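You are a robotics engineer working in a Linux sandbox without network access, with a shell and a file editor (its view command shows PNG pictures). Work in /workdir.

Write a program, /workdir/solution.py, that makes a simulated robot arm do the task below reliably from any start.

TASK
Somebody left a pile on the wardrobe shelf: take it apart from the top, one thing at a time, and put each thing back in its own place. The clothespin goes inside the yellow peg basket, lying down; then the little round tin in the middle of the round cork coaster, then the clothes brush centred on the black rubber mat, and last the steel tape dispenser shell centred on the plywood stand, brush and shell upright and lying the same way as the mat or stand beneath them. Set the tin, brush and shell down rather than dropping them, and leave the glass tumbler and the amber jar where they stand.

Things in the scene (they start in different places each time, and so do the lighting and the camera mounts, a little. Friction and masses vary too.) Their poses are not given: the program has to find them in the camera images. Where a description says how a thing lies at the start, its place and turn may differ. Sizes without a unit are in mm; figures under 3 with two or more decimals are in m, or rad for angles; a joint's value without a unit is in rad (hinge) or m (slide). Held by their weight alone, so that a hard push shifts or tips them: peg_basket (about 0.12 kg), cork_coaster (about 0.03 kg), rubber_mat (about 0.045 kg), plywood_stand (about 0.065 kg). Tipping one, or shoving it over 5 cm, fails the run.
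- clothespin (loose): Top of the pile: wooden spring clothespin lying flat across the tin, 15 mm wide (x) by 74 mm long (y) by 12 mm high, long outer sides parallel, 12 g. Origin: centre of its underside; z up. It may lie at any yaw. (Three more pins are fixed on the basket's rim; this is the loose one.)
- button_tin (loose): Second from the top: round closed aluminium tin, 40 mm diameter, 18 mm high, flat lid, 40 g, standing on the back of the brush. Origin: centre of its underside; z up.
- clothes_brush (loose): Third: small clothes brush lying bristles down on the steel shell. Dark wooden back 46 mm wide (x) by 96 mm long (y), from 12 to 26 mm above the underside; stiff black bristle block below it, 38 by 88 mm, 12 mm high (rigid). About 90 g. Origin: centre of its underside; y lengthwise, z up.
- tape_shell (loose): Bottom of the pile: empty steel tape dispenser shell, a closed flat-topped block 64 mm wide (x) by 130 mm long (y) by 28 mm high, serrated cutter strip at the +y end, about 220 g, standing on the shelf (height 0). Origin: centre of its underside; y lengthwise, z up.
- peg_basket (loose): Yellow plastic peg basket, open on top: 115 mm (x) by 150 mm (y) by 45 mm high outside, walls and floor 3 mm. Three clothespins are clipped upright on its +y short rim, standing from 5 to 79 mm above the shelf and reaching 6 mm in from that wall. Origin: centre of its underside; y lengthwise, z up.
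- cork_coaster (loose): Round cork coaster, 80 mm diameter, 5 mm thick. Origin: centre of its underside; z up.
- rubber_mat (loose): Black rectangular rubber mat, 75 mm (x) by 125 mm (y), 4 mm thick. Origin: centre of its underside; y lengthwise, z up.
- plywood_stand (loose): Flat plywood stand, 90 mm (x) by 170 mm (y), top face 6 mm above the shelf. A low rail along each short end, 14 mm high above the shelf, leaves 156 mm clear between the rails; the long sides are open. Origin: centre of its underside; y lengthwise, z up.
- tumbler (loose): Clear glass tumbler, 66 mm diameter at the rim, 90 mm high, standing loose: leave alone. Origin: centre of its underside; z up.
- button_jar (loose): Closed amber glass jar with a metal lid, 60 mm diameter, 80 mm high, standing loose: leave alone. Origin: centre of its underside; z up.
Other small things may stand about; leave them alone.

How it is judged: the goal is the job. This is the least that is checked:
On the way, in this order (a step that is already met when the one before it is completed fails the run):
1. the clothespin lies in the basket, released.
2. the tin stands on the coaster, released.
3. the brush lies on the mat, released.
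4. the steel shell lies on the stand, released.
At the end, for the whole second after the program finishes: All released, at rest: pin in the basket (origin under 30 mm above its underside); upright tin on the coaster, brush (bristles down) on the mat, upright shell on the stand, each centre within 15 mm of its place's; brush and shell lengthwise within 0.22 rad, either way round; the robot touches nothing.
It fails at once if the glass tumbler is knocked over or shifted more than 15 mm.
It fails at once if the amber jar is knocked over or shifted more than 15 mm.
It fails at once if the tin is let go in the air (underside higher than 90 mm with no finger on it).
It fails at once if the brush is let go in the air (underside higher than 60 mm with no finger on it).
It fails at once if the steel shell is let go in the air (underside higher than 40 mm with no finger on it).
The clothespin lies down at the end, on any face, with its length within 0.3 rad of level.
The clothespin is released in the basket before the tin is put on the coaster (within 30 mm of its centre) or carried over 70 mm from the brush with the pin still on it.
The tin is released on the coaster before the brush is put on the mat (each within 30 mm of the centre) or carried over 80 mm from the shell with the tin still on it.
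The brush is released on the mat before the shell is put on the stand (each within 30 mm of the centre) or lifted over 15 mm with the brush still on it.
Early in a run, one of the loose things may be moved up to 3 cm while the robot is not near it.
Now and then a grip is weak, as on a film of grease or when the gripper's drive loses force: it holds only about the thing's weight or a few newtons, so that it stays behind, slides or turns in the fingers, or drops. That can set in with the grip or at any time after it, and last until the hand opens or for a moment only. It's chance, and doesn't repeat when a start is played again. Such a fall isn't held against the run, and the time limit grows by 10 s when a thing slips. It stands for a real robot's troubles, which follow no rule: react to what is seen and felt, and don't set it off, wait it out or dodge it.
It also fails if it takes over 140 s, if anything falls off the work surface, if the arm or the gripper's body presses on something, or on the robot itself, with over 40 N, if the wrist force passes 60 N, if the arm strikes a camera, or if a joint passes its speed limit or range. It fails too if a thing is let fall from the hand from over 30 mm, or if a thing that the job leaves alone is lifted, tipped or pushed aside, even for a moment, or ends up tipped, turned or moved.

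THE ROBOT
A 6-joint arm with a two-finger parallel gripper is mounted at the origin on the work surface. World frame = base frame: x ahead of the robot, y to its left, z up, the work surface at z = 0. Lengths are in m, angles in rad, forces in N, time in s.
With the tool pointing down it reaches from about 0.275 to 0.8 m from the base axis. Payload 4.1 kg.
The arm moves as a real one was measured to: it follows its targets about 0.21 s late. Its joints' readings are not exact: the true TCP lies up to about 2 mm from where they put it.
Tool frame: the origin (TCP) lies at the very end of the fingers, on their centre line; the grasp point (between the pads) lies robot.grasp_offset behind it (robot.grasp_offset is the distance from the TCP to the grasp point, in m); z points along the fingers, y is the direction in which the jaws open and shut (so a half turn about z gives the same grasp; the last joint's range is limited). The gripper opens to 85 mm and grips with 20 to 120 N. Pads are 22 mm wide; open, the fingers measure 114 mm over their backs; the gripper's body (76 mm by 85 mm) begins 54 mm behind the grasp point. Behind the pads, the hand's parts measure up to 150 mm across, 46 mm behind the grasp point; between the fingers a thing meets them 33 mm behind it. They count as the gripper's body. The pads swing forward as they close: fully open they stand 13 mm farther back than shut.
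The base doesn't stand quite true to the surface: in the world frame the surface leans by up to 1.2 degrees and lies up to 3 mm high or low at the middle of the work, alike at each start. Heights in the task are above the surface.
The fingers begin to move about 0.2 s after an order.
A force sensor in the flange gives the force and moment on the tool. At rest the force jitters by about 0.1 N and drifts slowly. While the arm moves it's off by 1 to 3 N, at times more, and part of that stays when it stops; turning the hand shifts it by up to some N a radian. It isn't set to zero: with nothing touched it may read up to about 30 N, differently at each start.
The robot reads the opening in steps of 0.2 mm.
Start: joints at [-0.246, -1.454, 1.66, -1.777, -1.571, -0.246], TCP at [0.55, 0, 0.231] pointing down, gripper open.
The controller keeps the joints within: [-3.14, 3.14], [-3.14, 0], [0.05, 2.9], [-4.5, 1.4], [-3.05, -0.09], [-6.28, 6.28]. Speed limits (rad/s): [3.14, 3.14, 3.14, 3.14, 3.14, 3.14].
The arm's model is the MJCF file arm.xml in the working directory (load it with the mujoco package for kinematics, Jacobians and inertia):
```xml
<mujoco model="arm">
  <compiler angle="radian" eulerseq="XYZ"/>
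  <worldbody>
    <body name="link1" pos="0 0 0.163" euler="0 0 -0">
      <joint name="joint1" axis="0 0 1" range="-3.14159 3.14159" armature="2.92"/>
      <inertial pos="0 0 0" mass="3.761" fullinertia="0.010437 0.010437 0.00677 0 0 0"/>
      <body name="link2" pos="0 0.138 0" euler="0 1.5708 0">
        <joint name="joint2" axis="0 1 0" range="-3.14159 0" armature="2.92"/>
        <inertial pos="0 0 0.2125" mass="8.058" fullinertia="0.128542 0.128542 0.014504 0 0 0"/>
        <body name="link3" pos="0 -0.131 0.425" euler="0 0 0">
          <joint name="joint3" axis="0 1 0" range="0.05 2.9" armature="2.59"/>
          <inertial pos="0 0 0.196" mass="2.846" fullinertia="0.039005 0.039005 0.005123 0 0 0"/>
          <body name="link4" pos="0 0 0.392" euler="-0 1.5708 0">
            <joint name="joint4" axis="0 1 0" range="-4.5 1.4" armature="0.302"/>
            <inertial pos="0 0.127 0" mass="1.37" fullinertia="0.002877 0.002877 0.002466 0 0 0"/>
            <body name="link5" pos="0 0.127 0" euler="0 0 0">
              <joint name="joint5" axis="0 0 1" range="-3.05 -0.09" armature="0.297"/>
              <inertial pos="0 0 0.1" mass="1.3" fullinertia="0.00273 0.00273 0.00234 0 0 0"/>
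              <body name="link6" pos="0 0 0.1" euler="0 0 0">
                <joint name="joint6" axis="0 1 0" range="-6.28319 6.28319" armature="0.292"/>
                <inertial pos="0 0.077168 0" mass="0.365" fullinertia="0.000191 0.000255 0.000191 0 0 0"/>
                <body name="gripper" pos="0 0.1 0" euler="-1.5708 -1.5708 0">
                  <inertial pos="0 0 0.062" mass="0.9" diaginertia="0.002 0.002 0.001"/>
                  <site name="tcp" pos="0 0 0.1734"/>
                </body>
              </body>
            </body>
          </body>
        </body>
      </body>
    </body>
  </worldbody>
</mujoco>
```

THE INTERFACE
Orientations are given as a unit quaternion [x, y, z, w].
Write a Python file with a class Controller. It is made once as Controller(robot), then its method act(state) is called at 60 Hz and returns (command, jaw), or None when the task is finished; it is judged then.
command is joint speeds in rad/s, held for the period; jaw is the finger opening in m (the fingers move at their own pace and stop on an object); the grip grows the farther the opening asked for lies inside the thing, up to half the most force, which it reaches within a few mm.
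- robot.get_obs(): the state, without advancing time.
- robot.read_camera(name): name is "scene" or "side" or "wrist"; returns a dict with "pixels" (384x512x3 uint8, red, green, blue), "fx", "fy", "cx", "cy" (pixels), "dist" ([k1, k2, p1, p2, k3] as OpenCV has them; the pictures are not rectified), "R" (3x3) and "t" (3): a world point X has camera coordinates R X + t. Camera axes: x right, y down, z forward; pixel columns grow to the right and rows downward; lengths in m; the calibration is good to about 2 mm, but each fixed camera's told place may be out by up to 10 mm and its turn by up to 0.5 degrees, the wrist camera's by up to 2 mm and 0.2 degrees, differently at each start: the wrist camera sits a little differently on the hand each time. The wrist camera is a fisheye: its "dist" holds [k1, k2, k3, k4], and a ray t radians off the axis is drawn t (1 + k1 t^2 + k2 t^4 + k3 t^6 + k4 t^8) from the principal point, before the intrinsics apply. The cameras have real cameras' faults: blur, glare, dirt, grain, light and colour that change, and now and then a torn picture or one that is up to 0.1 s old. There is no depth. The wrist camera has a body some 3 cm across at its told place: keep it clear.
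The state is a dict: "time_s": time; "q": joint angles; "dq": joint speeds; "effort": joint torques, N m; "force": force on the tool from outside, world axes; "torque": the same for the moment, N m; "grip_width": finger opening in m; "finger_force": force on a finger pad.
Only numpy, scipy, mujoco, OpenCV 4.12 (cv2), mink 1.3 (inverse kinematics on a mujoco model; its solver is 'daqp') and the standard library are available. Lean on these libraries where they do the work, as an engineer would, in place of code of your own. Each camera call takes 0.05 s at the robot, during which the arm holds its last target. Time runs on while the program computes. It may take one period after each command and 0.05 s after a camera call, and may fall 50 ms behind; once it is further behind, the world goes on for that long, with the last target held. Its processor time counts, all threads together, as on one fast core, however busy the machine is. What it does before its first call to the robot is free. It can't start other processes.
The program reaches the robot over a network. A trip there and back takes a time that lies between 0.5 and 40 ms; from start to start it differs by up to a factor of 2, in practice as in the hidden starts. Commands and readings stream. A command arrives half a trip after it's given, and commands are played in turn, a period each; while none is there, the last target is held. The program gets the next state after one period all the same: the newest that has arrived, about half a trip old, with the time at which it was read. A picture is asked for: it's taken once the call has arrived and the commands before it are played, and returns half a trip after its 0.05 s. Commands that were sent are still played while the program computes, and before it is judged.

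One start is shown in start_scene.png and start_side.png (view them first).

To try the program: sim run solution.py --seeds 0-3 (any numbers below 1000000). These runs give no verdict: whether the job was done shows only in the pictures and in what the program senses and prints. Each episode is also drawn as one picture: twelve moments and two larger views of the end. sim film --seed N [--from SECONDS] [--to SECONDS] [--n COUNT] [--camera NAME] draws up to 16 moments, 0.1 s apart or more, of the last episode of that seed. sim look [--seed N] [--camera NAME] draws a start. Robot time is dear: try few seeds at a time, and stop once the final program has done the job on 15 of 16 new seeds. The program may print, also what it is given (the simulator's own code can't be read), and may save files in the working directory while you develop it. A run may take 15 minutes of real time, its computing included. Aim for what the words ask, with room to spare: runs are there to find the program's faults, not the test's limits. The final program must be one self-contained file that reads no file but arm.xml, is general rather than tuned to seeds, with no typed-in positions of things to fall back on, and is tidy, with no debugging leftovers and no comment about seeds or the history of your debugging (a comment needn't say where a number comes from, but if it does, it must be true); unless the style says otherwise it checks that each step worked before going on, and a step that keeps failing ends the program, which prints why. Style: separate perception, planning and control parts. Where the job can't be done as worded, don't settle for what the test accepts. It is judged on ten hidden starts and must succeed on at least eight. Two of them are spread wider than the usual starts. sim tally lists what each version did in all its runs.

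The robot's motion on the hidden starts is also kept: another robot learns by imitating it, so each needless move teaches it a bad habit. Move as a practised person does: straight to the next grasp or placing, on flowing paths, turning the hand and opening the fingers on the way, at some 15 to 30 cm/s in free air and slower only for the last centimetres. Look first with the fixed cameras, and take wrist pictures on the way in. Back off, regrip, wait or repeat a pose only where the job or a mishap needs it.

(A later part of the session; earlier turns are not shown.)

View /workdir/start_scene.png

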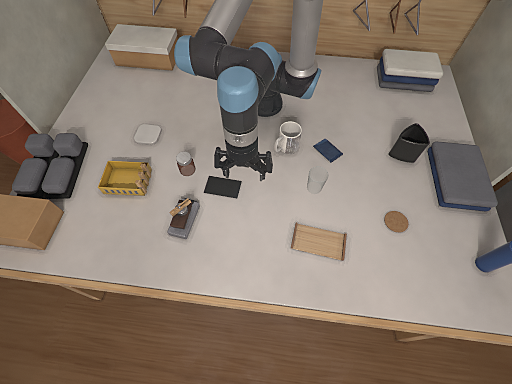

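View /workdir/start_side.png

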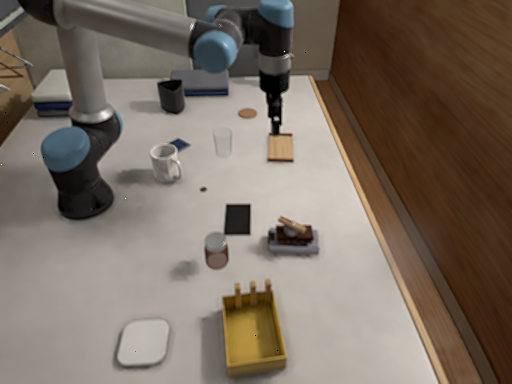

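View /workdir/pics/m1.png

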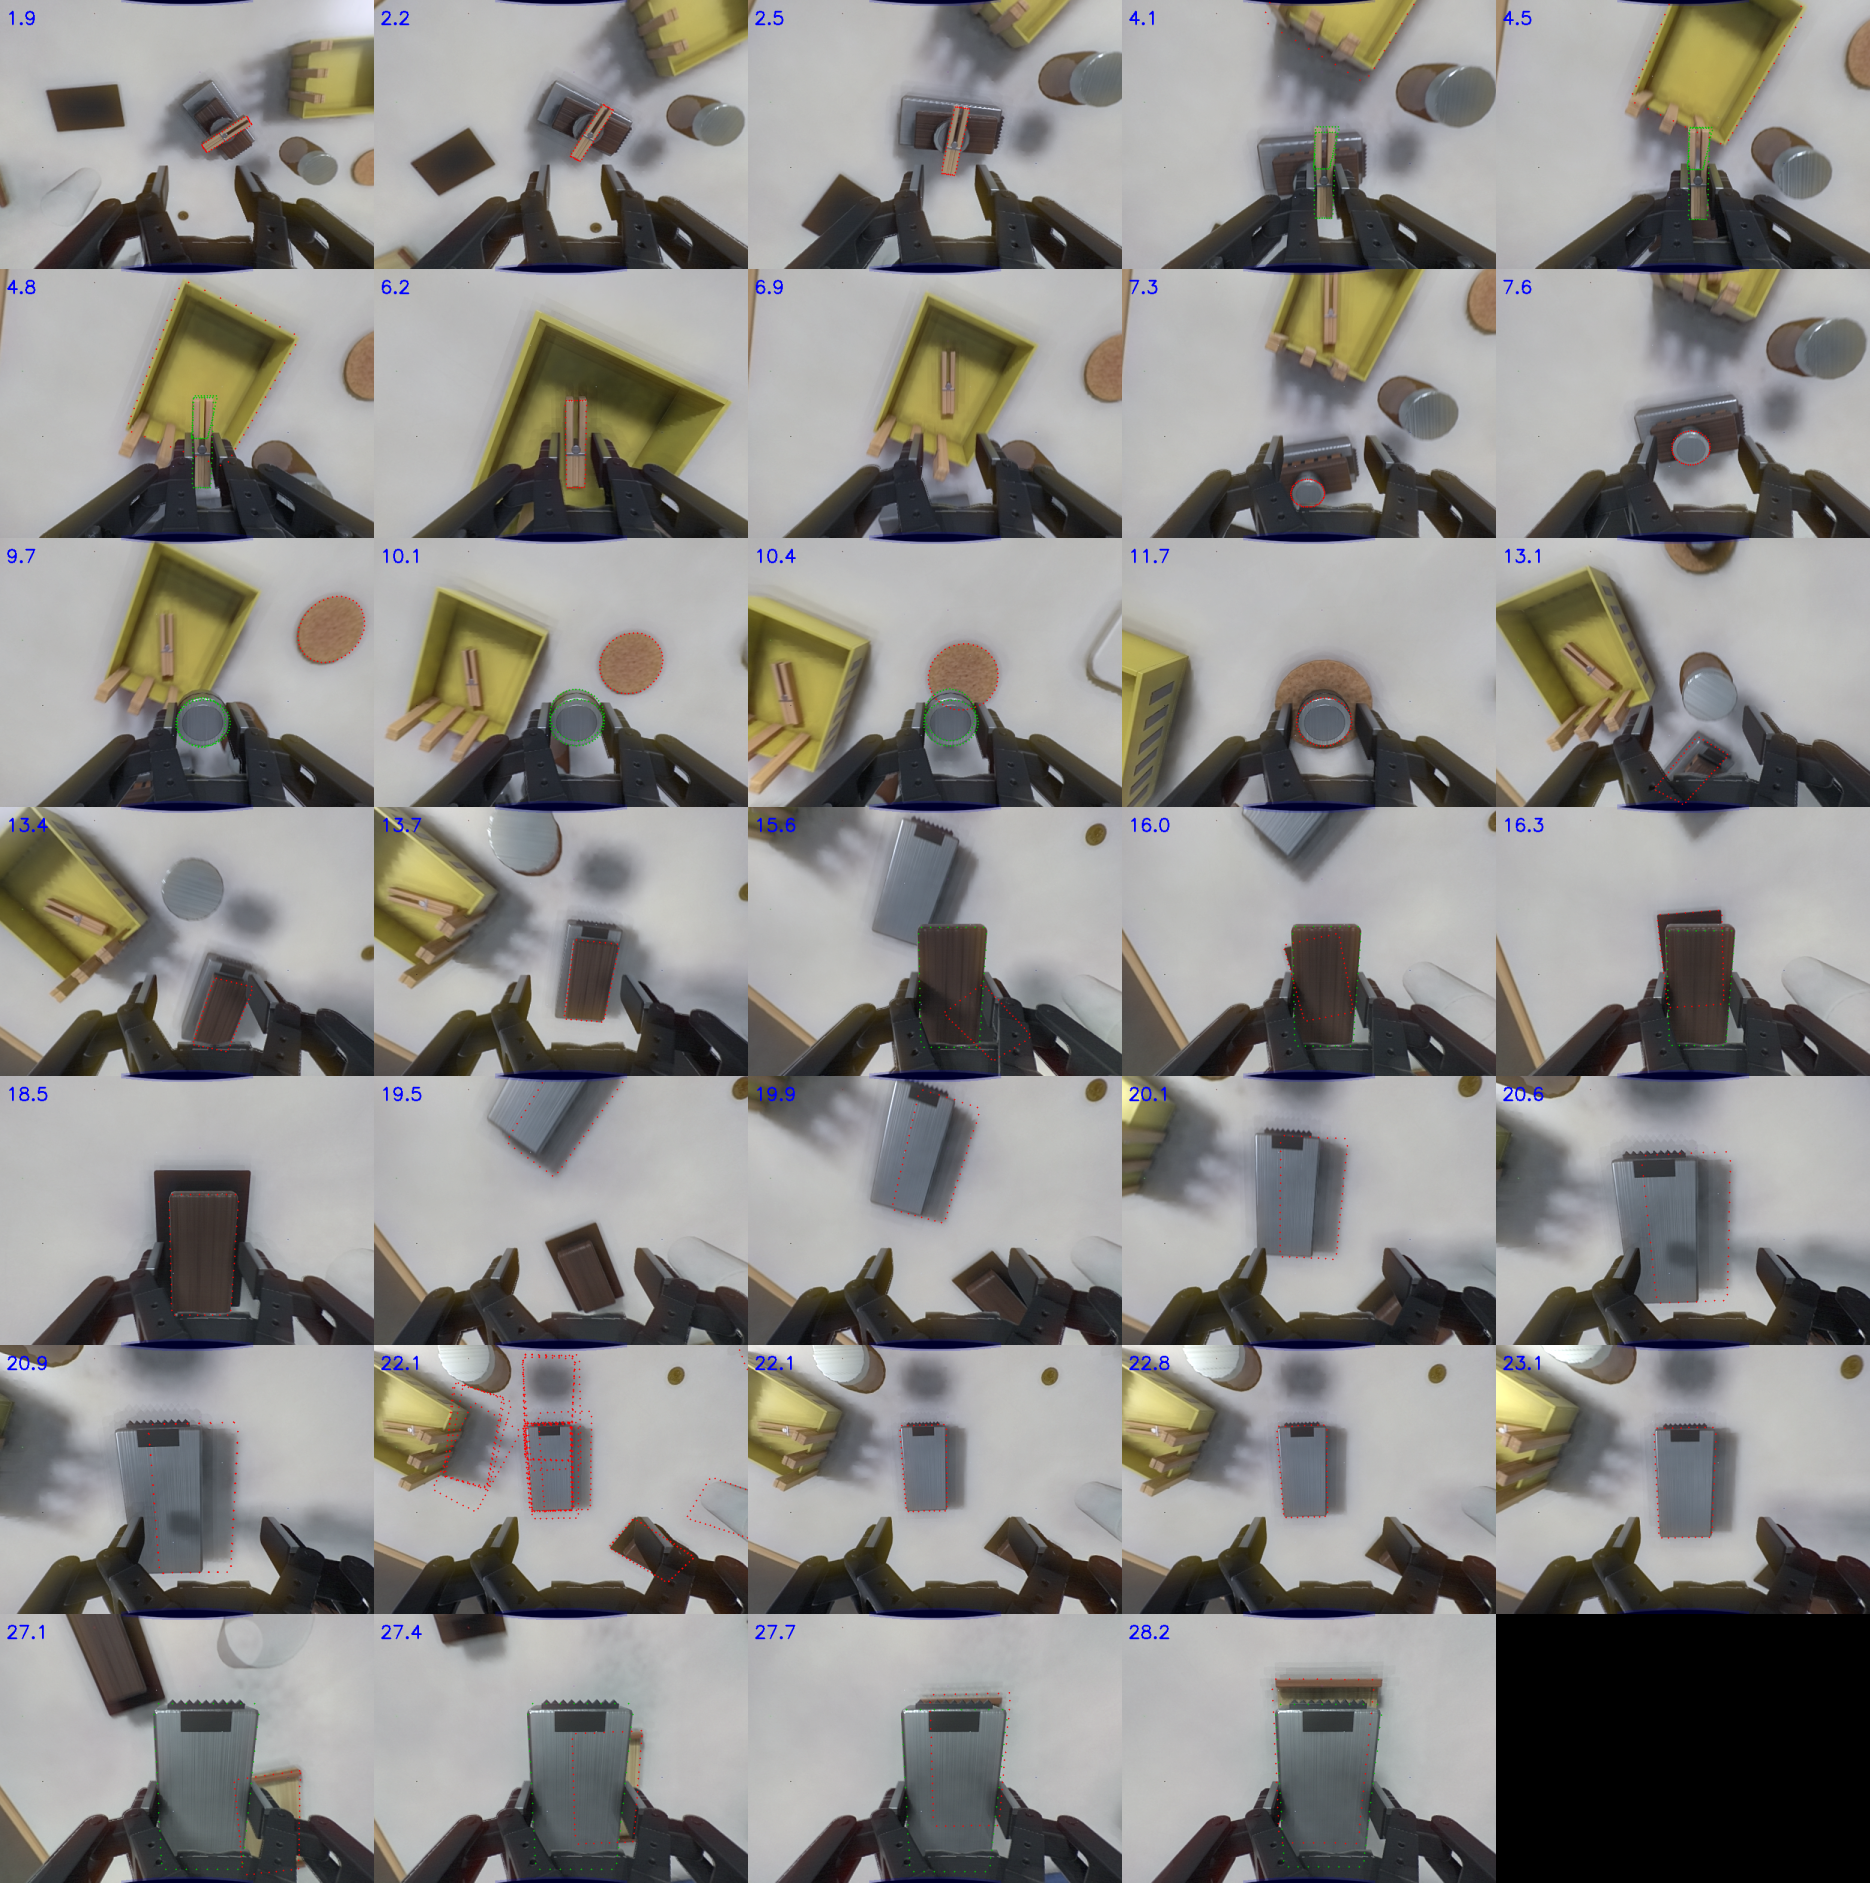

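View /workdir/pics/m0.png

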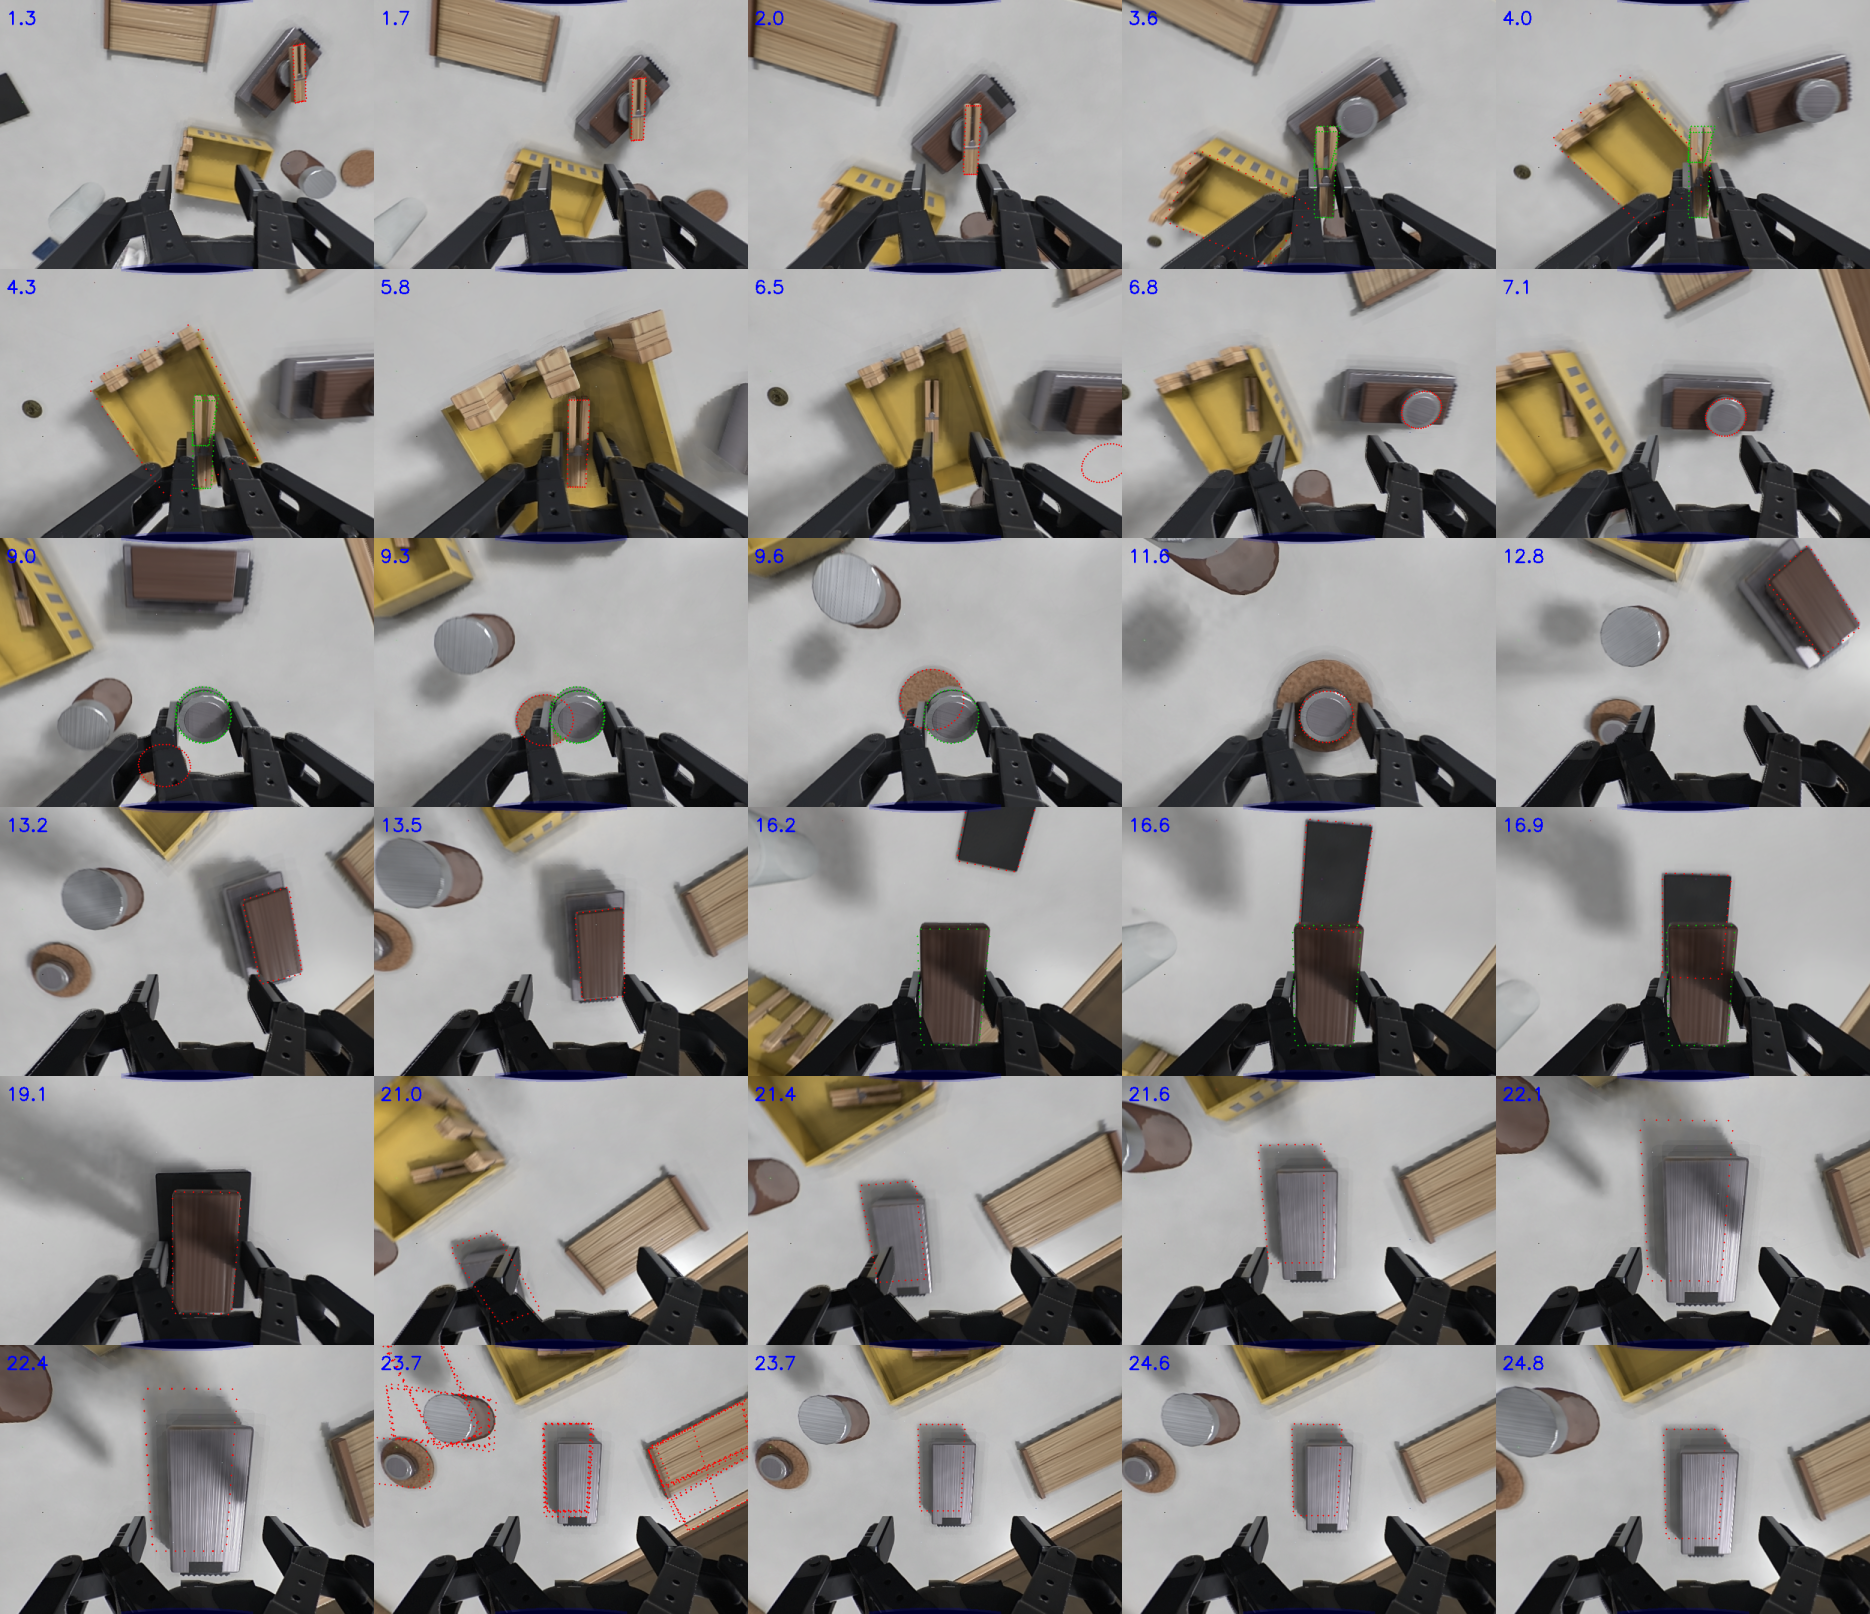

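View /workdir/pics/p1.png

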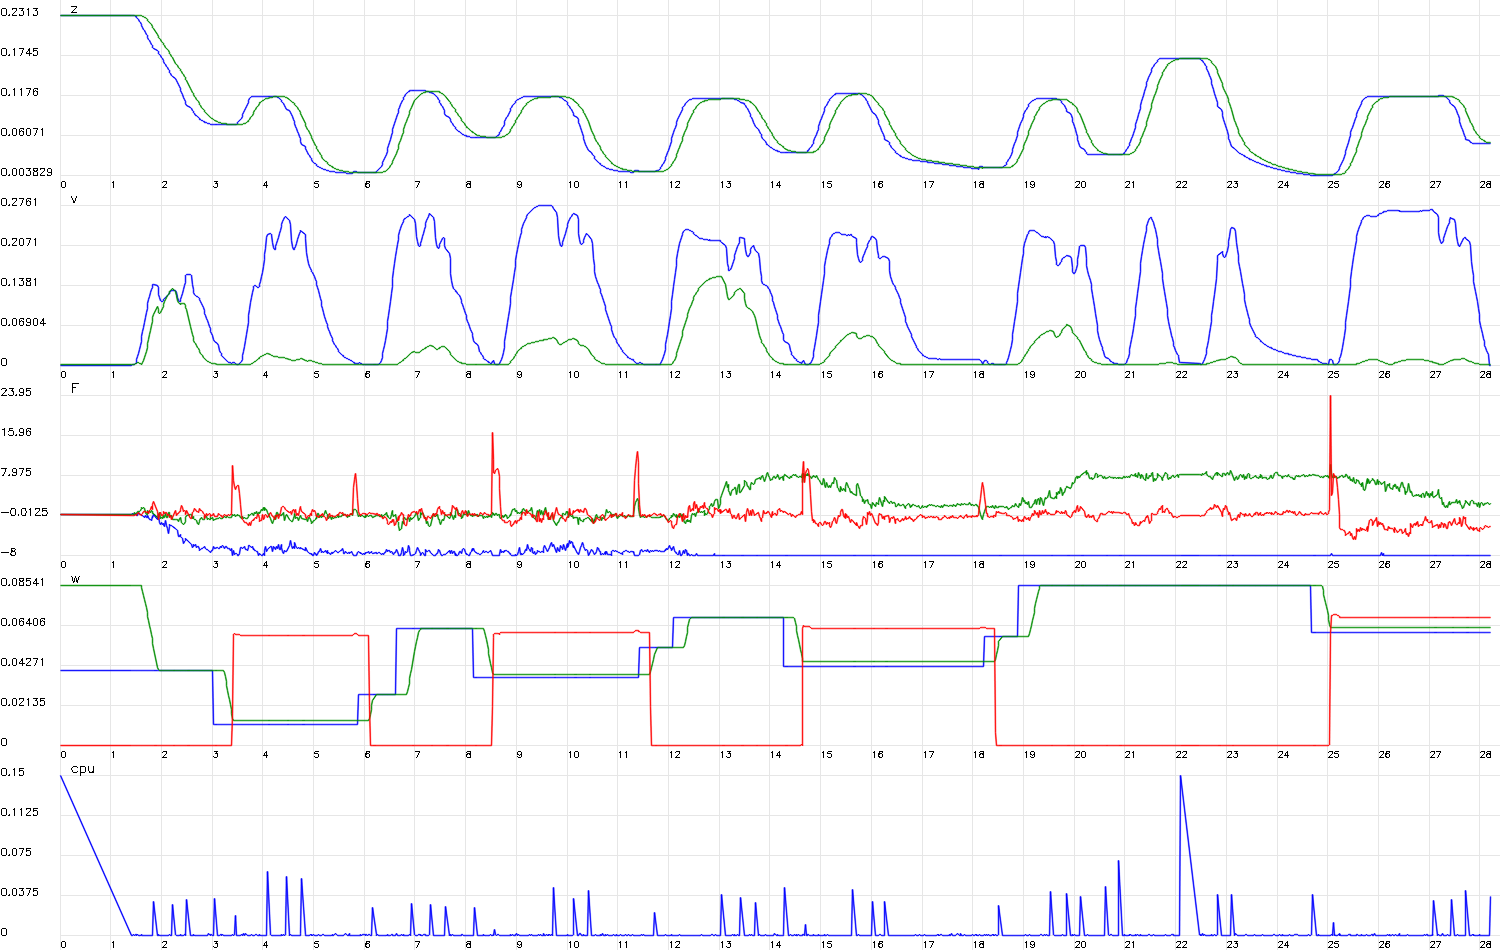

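```bash
cd /workdir; export OMP_NUM_THREADS=1; cat > dev/t5.py <<'E'
exec(open('dev/an.py').read().split('if __name__')[0])
ims=[]
for s,t in((1,19.9),(3,21.6),(3,24.8)):
    L,SH,F=load(s);n,st,sh,k=min((x for x in SH if x[0]=='wrist'),key=lambda x:abs(x[1]['time_s']-t))
    v=View(sh,True,[]);c=(slice(20,330),slice(190,470))
    r,g,b=cv2.split(v.pyramid[0]);
    G=lambda a:cv2.cvtColor(np.clip(a*255,0,255).astype(np.uint8),8)[c]
    ims+=[show(v)[c],G(.5-4*(r-b)/(r+b+.15))]+[G(cv2.resize(np.linalg.norm(v.feature('edges',l),axis=2),(624,448))) for l in (0,1,2)]
sheet([cv2.resize(i,None,fx=1.3,fy=1.3) for i in ims],5,'pics/m0.png')
E
python dev/t5.py
```

View /workdir/pics/m0.png

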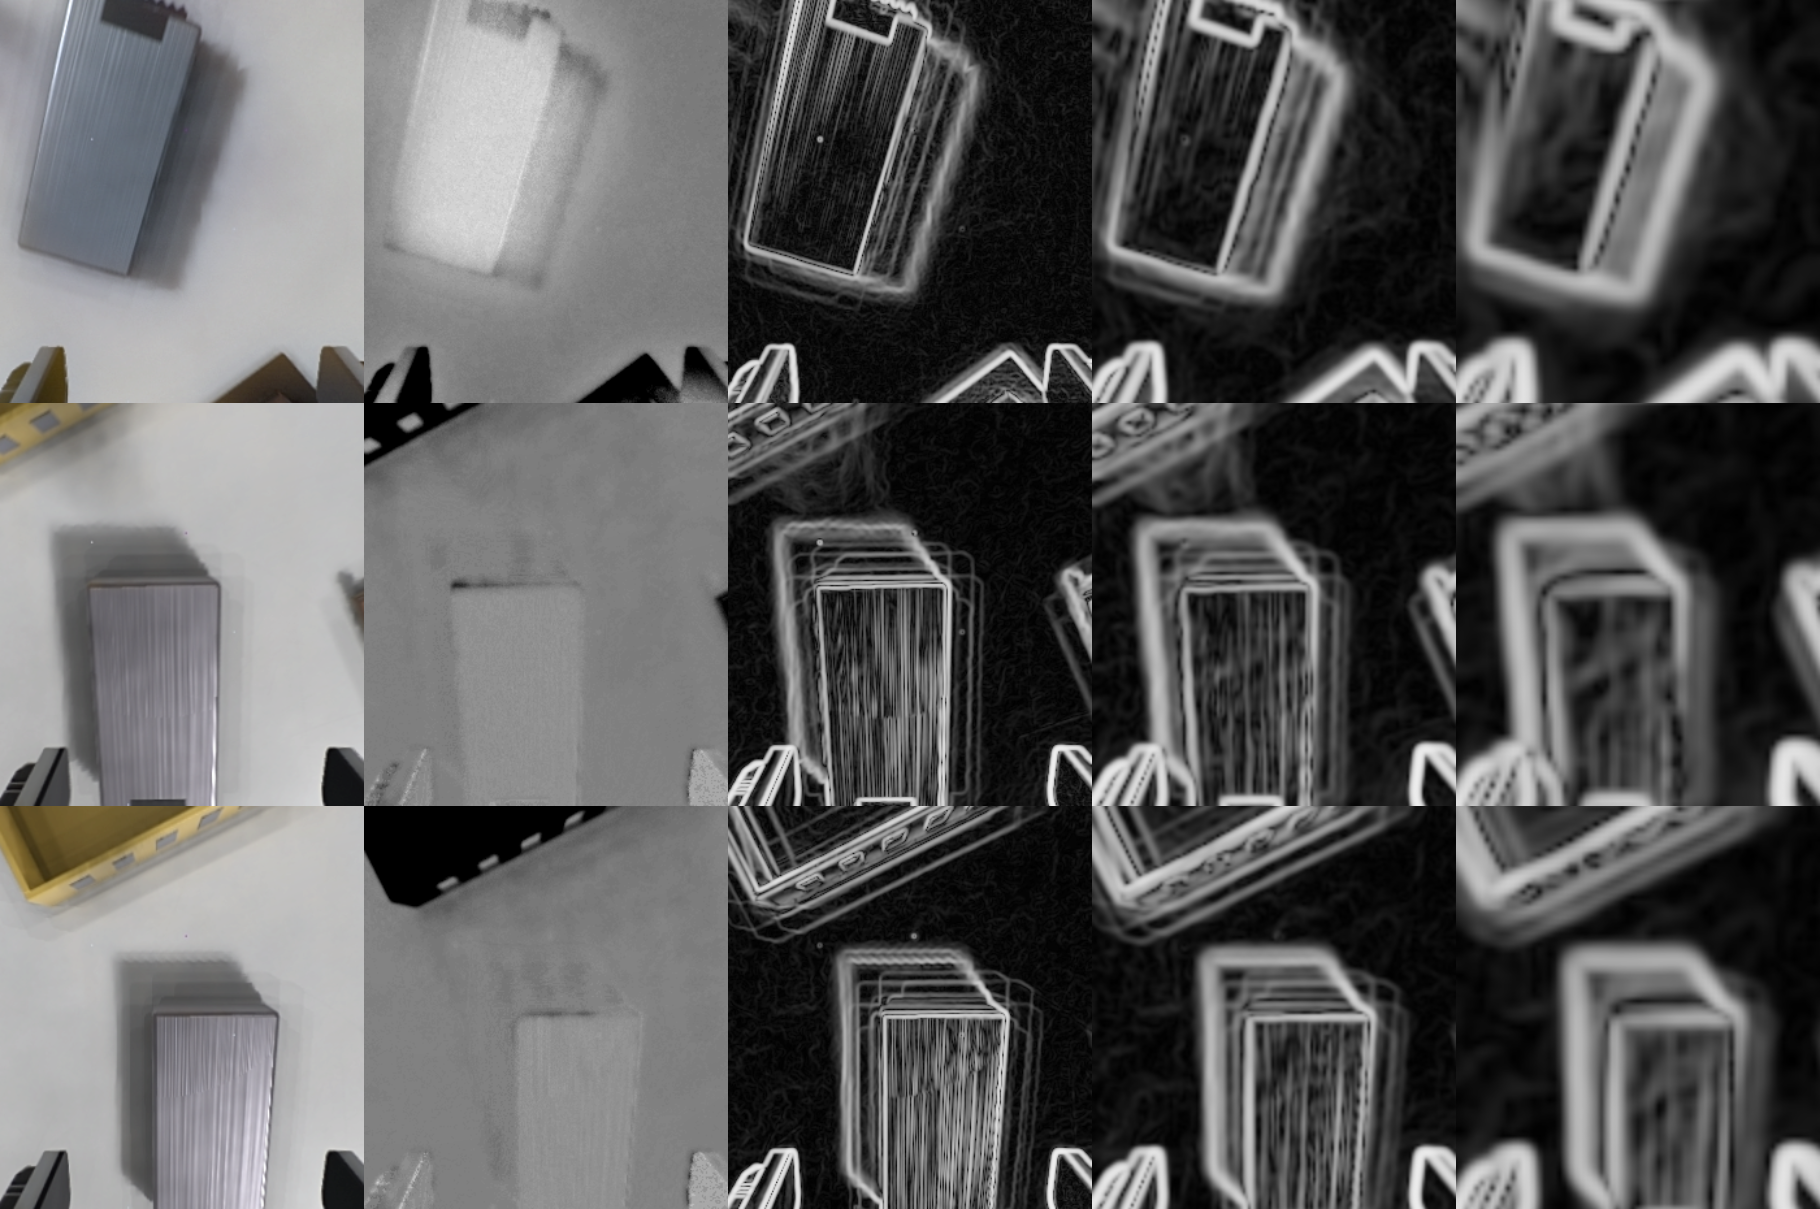

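```bash
cd /workdir; export OMP_NUM_THREADS=1; python - <<'E'
import sys,re;sys.path.insert(0,'dev');from ed import edit
s=open('solution.py').read()
def between(a,b): i=s.index(a);return s[i:s.index(b,i)]
edit(
("return ramp(light, 0.95, 0.65) * ramp(warm, 0.14, 0.05)","return (0.4 * ramp(light, 0.95, 0.75) + 0.6 * ramp(warm, 0.0, -0.03)) * ramp(warm, 0.14, 0.05)\n    if colour == 'dark':\n        return ramp(np.log(light + 0.02), 0.2, -2.2)"),
(between("    def _edges(","    def sample("),'''    def _edges(self, kind, level):
        """Edge strength (0 to 1) times the cosine and sine of twice the gradient's angle."""
        if kind == 'sharp':
            if 'detail' not in self.features:
                picture = cv2.sqrt(cv2.transform(self.pyramid[0], np.full((1, 3), 1 / 3)) + 0.02)
                detail = cv2.GaussianBlur(picture, (0, 0), 0.8) - cv2.GaussianBlur(picture, (0, 0), 2.0)
                self.features['detail'] = self._pyramid(cv2.GaussianBlur(structure(detail), (5, 5), 1.0))
            tensor = self.features['detail'][level]
        else:
            tensor = structure(cv2.sqrt(cv2.GaussianBlur(self.pyramid[level], (5, 5), 0.8) + 0.02))
        xx, yy, xy = cv2.split(tensor)
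        strength = cv2.sqrt(xx + yy + 1e-12)
        floor = {'plain': 0.012, 'sharp': 0.004, 'faint': 0.001}[kind] + 2 * np.median(strength[::4, ::4])
        gain = 1 / (strength * (strength + floor))
        if kind == 'faint':
            gain *= ramp(cv2.dilate(strength, np.ones((5, 5))), 0.05, 0.03)
        return cv2.merge([(xx - yy) * gain, 2 * xy * gain])

    def feature(self, kind, level):
        """Edges of a kind, or the likeness (-1 to 1) to a colour; 0 where the view is blocked."""
        key, edges = (kind, level), kind in ('plain', 'sharp', 'faint')
        if key not in self.features:
            self.features[key] = (self._edges(kind, level) if edges else
                                  2 * colour_likeness(kind, self.pyramid[level]) - 1)
        if key not in self.masked:
            mask = self.masks[level]
            self.masked[key] = self.features[key] * (cv2.merge([mask, mask]) if edges else mask)
        return self.masked[key]

'''),
("@lru_cache(maxsize=None)\ndef template",'''def structure(picture):
    """The products of the gradient's parts (xx, yy, xy), averaged over the colours."""
    dx, dy = cv2.Sobel(picture, -1, 1, 0, scale=1 / 8), cv2.Sobel(picture, -1, 0, 1, scale=1 / 8)
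    products = [dx * dx, dy * dy, dx * dy]
    if picture.ndim == 3:
        products = [cv2.transform(product, np.full((1, 3), 1 / 3)) for product in products]
    return cv2.merge(products)


@lru_cache(maxsize=None)
def template'''),
("        edges = self.feature('faint edges' if shape.colour == 'glass' else 'edges', level)\n        found = self.sample(edges, level,","        found = self.sample(self.feature(shape.edges, level), level,"),
("        edge_score = found @","        score = found @"),
("        return edge_score + self.sample(self.feature(shape.colour, level), level, points, shifts) @ weights\n",
'''        score += self.sample(self.feature(shape.colour, level), level, points, shifts) @ weights

        if shape is SHAPES['shell']:
            ends = np.vstack([SHELL_WINDOW, SHELL_WINDOW * [-1, 1, 1]]) @ rotation.T + origin
            dark = self.sample(self.feature('dark', level), level, ends, shifts).reshape(len(shifts), 2, 2, -1)
            score += np.clip(dark[:, :, 0] - dark[:, :, 1], -0.3, 0.3).mean(axis=2).max(axis=1)
        return score
'''),
("    seat: float = 0.0 ","    edges: str = 'plain'  # 'sharp' tells a grey thing from its shadow, 'faint' is for glass\n    seat: float = 0.0 "),
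("'steel', seat","'steel', 'sharp', seat"),("'glass', taper","'glass', 'faint', taper"),
("PILE = (",'''# Points just inside the dark window at the shell's cutter end, then their neighbours on the steel.
SHELL_WINDOW = np.array([[x, y, 28] for x, y in [(59, -12), (54, -12), (53, -6), (53, 6), (54, 12), (59, 12),
                                                 (59, -22), (54, -22), (43, -6), (43, 6), (54, 22), (59, 22)]]) / 1000
PILE = ('''),
("""results = search(np.asarray(start, float), reach, swing, step)[:2]""","""results = search(np.asarray(start, float), reach, swing, step)[:2]"""),
)
E
cat > dev/t6.py <<'E'
exec(open('dev/an.py').read().split('if __name__')[0])
ims=[]
for s,ts,p in((1,(13.7,15.6,19.5,19.9,20.1,20.6,22.1),(540,-60,.55)),(3,(13.2,21,21.4,21.6,22.1,23.7,24.8),(641,-160,-.6))):
    L,SH,F=load(s)
    for t in ts:
        n,st,sh,k=min((x for x in SH if x[0]=='wrist'),key=lambda x:abs(x[1]['time_s']-t))
        class R:
            def read_camera(self,n): return self.s
        r=R();e=Eyes(r,K);r.s=SH[2][2];e.look('wrist',SH[2][1]);r.s=sh
        t0=time.process_time();v,h=e.look('wrist',st);f=fit_thing(v,Thing(SHAPES['shell'],np.array(p)*[1e-3,1e-3,1]),.045,.4,2.)
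        print(s,t,(f.pose*[1e3,1e3,1]).round(2),'q%.2f s%.2f'%(f.quality,f.seen),'%.3f'%(time.process_time()-t0))
        im=show(v);draw(im,v,SHAPES['shell'],np.r_[f.pose[:2],0],turn(f.pose[2]),(0,0,255))
        for a in v.project(np.vstack([SHELL_WINDOW,SHELL_WINDOW*[-1,1,1]])@turn(f.pose[2]).T+np.r_[f.pose[:2],0]): cv2.circle(im,tuple(a.round().astype(int).tolist()),1,(0,255,0),-1)
        ims.append(im[:400,130:500])
sheet(ims,5,'pics/m0.png')
E
python dev/t6.py
```

View /workdir/pics/m0.png

```text
1 13.7 [535.52 -57.89   0.54] q0.66 s1.00 0.042
1 15.6 [537.63 -54.11   0.54] q0.83 s1.00 0.036
1 19.5 [576.29 -31.71   0.59] q0.56 s0.75 0.038
1 19.9 [ 5.3469e+02 -5.7060e+01  5.3000e-01] q0.92 s0.98 0.036
1 20.1 [ 5.3699e+02 -5.6800e+01  5.3000e-01] q1.03 s0.92 0.036
1 20.6 [ 5.3661e+02 -5.6800e+01  5.2000e-01] q1.12 s0.75 0.036
1 22.1 [537.89 -56.29   0.55] q1.05 s1.00 0.036
3 13.2 [ 6.4580e+02 -1.6077e+02 -5.9000e-01] q0.80 s0.83 0.036
3 21 [ 6.2308e+02 -1.3984e+02 -3.7000e-01] q0.81 s0.25 0.026
3 21.4 [ 6.4370e+02 -1.6128e+02 -6.1000e-01] q1.03 s0.69 0.025
3 21.6 [ 6.4549e+02 -1.6179e+02 -6.1000e-01] q1.07 s1.00 0.025
3 22.1 [ 6.4343e+02 -1.6077e+02 -6.1000e-01] q1.14 s1.00 0.024
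3 23.7 [ 6.4548e+02 -1.6269e+02 -6.2000e-01] q1.14 s1.00 0.025
3 24.8 [ 6.4503e+02 -1.6294e+02 -6.1000e-01] q1.05 s1.00 0.026
```

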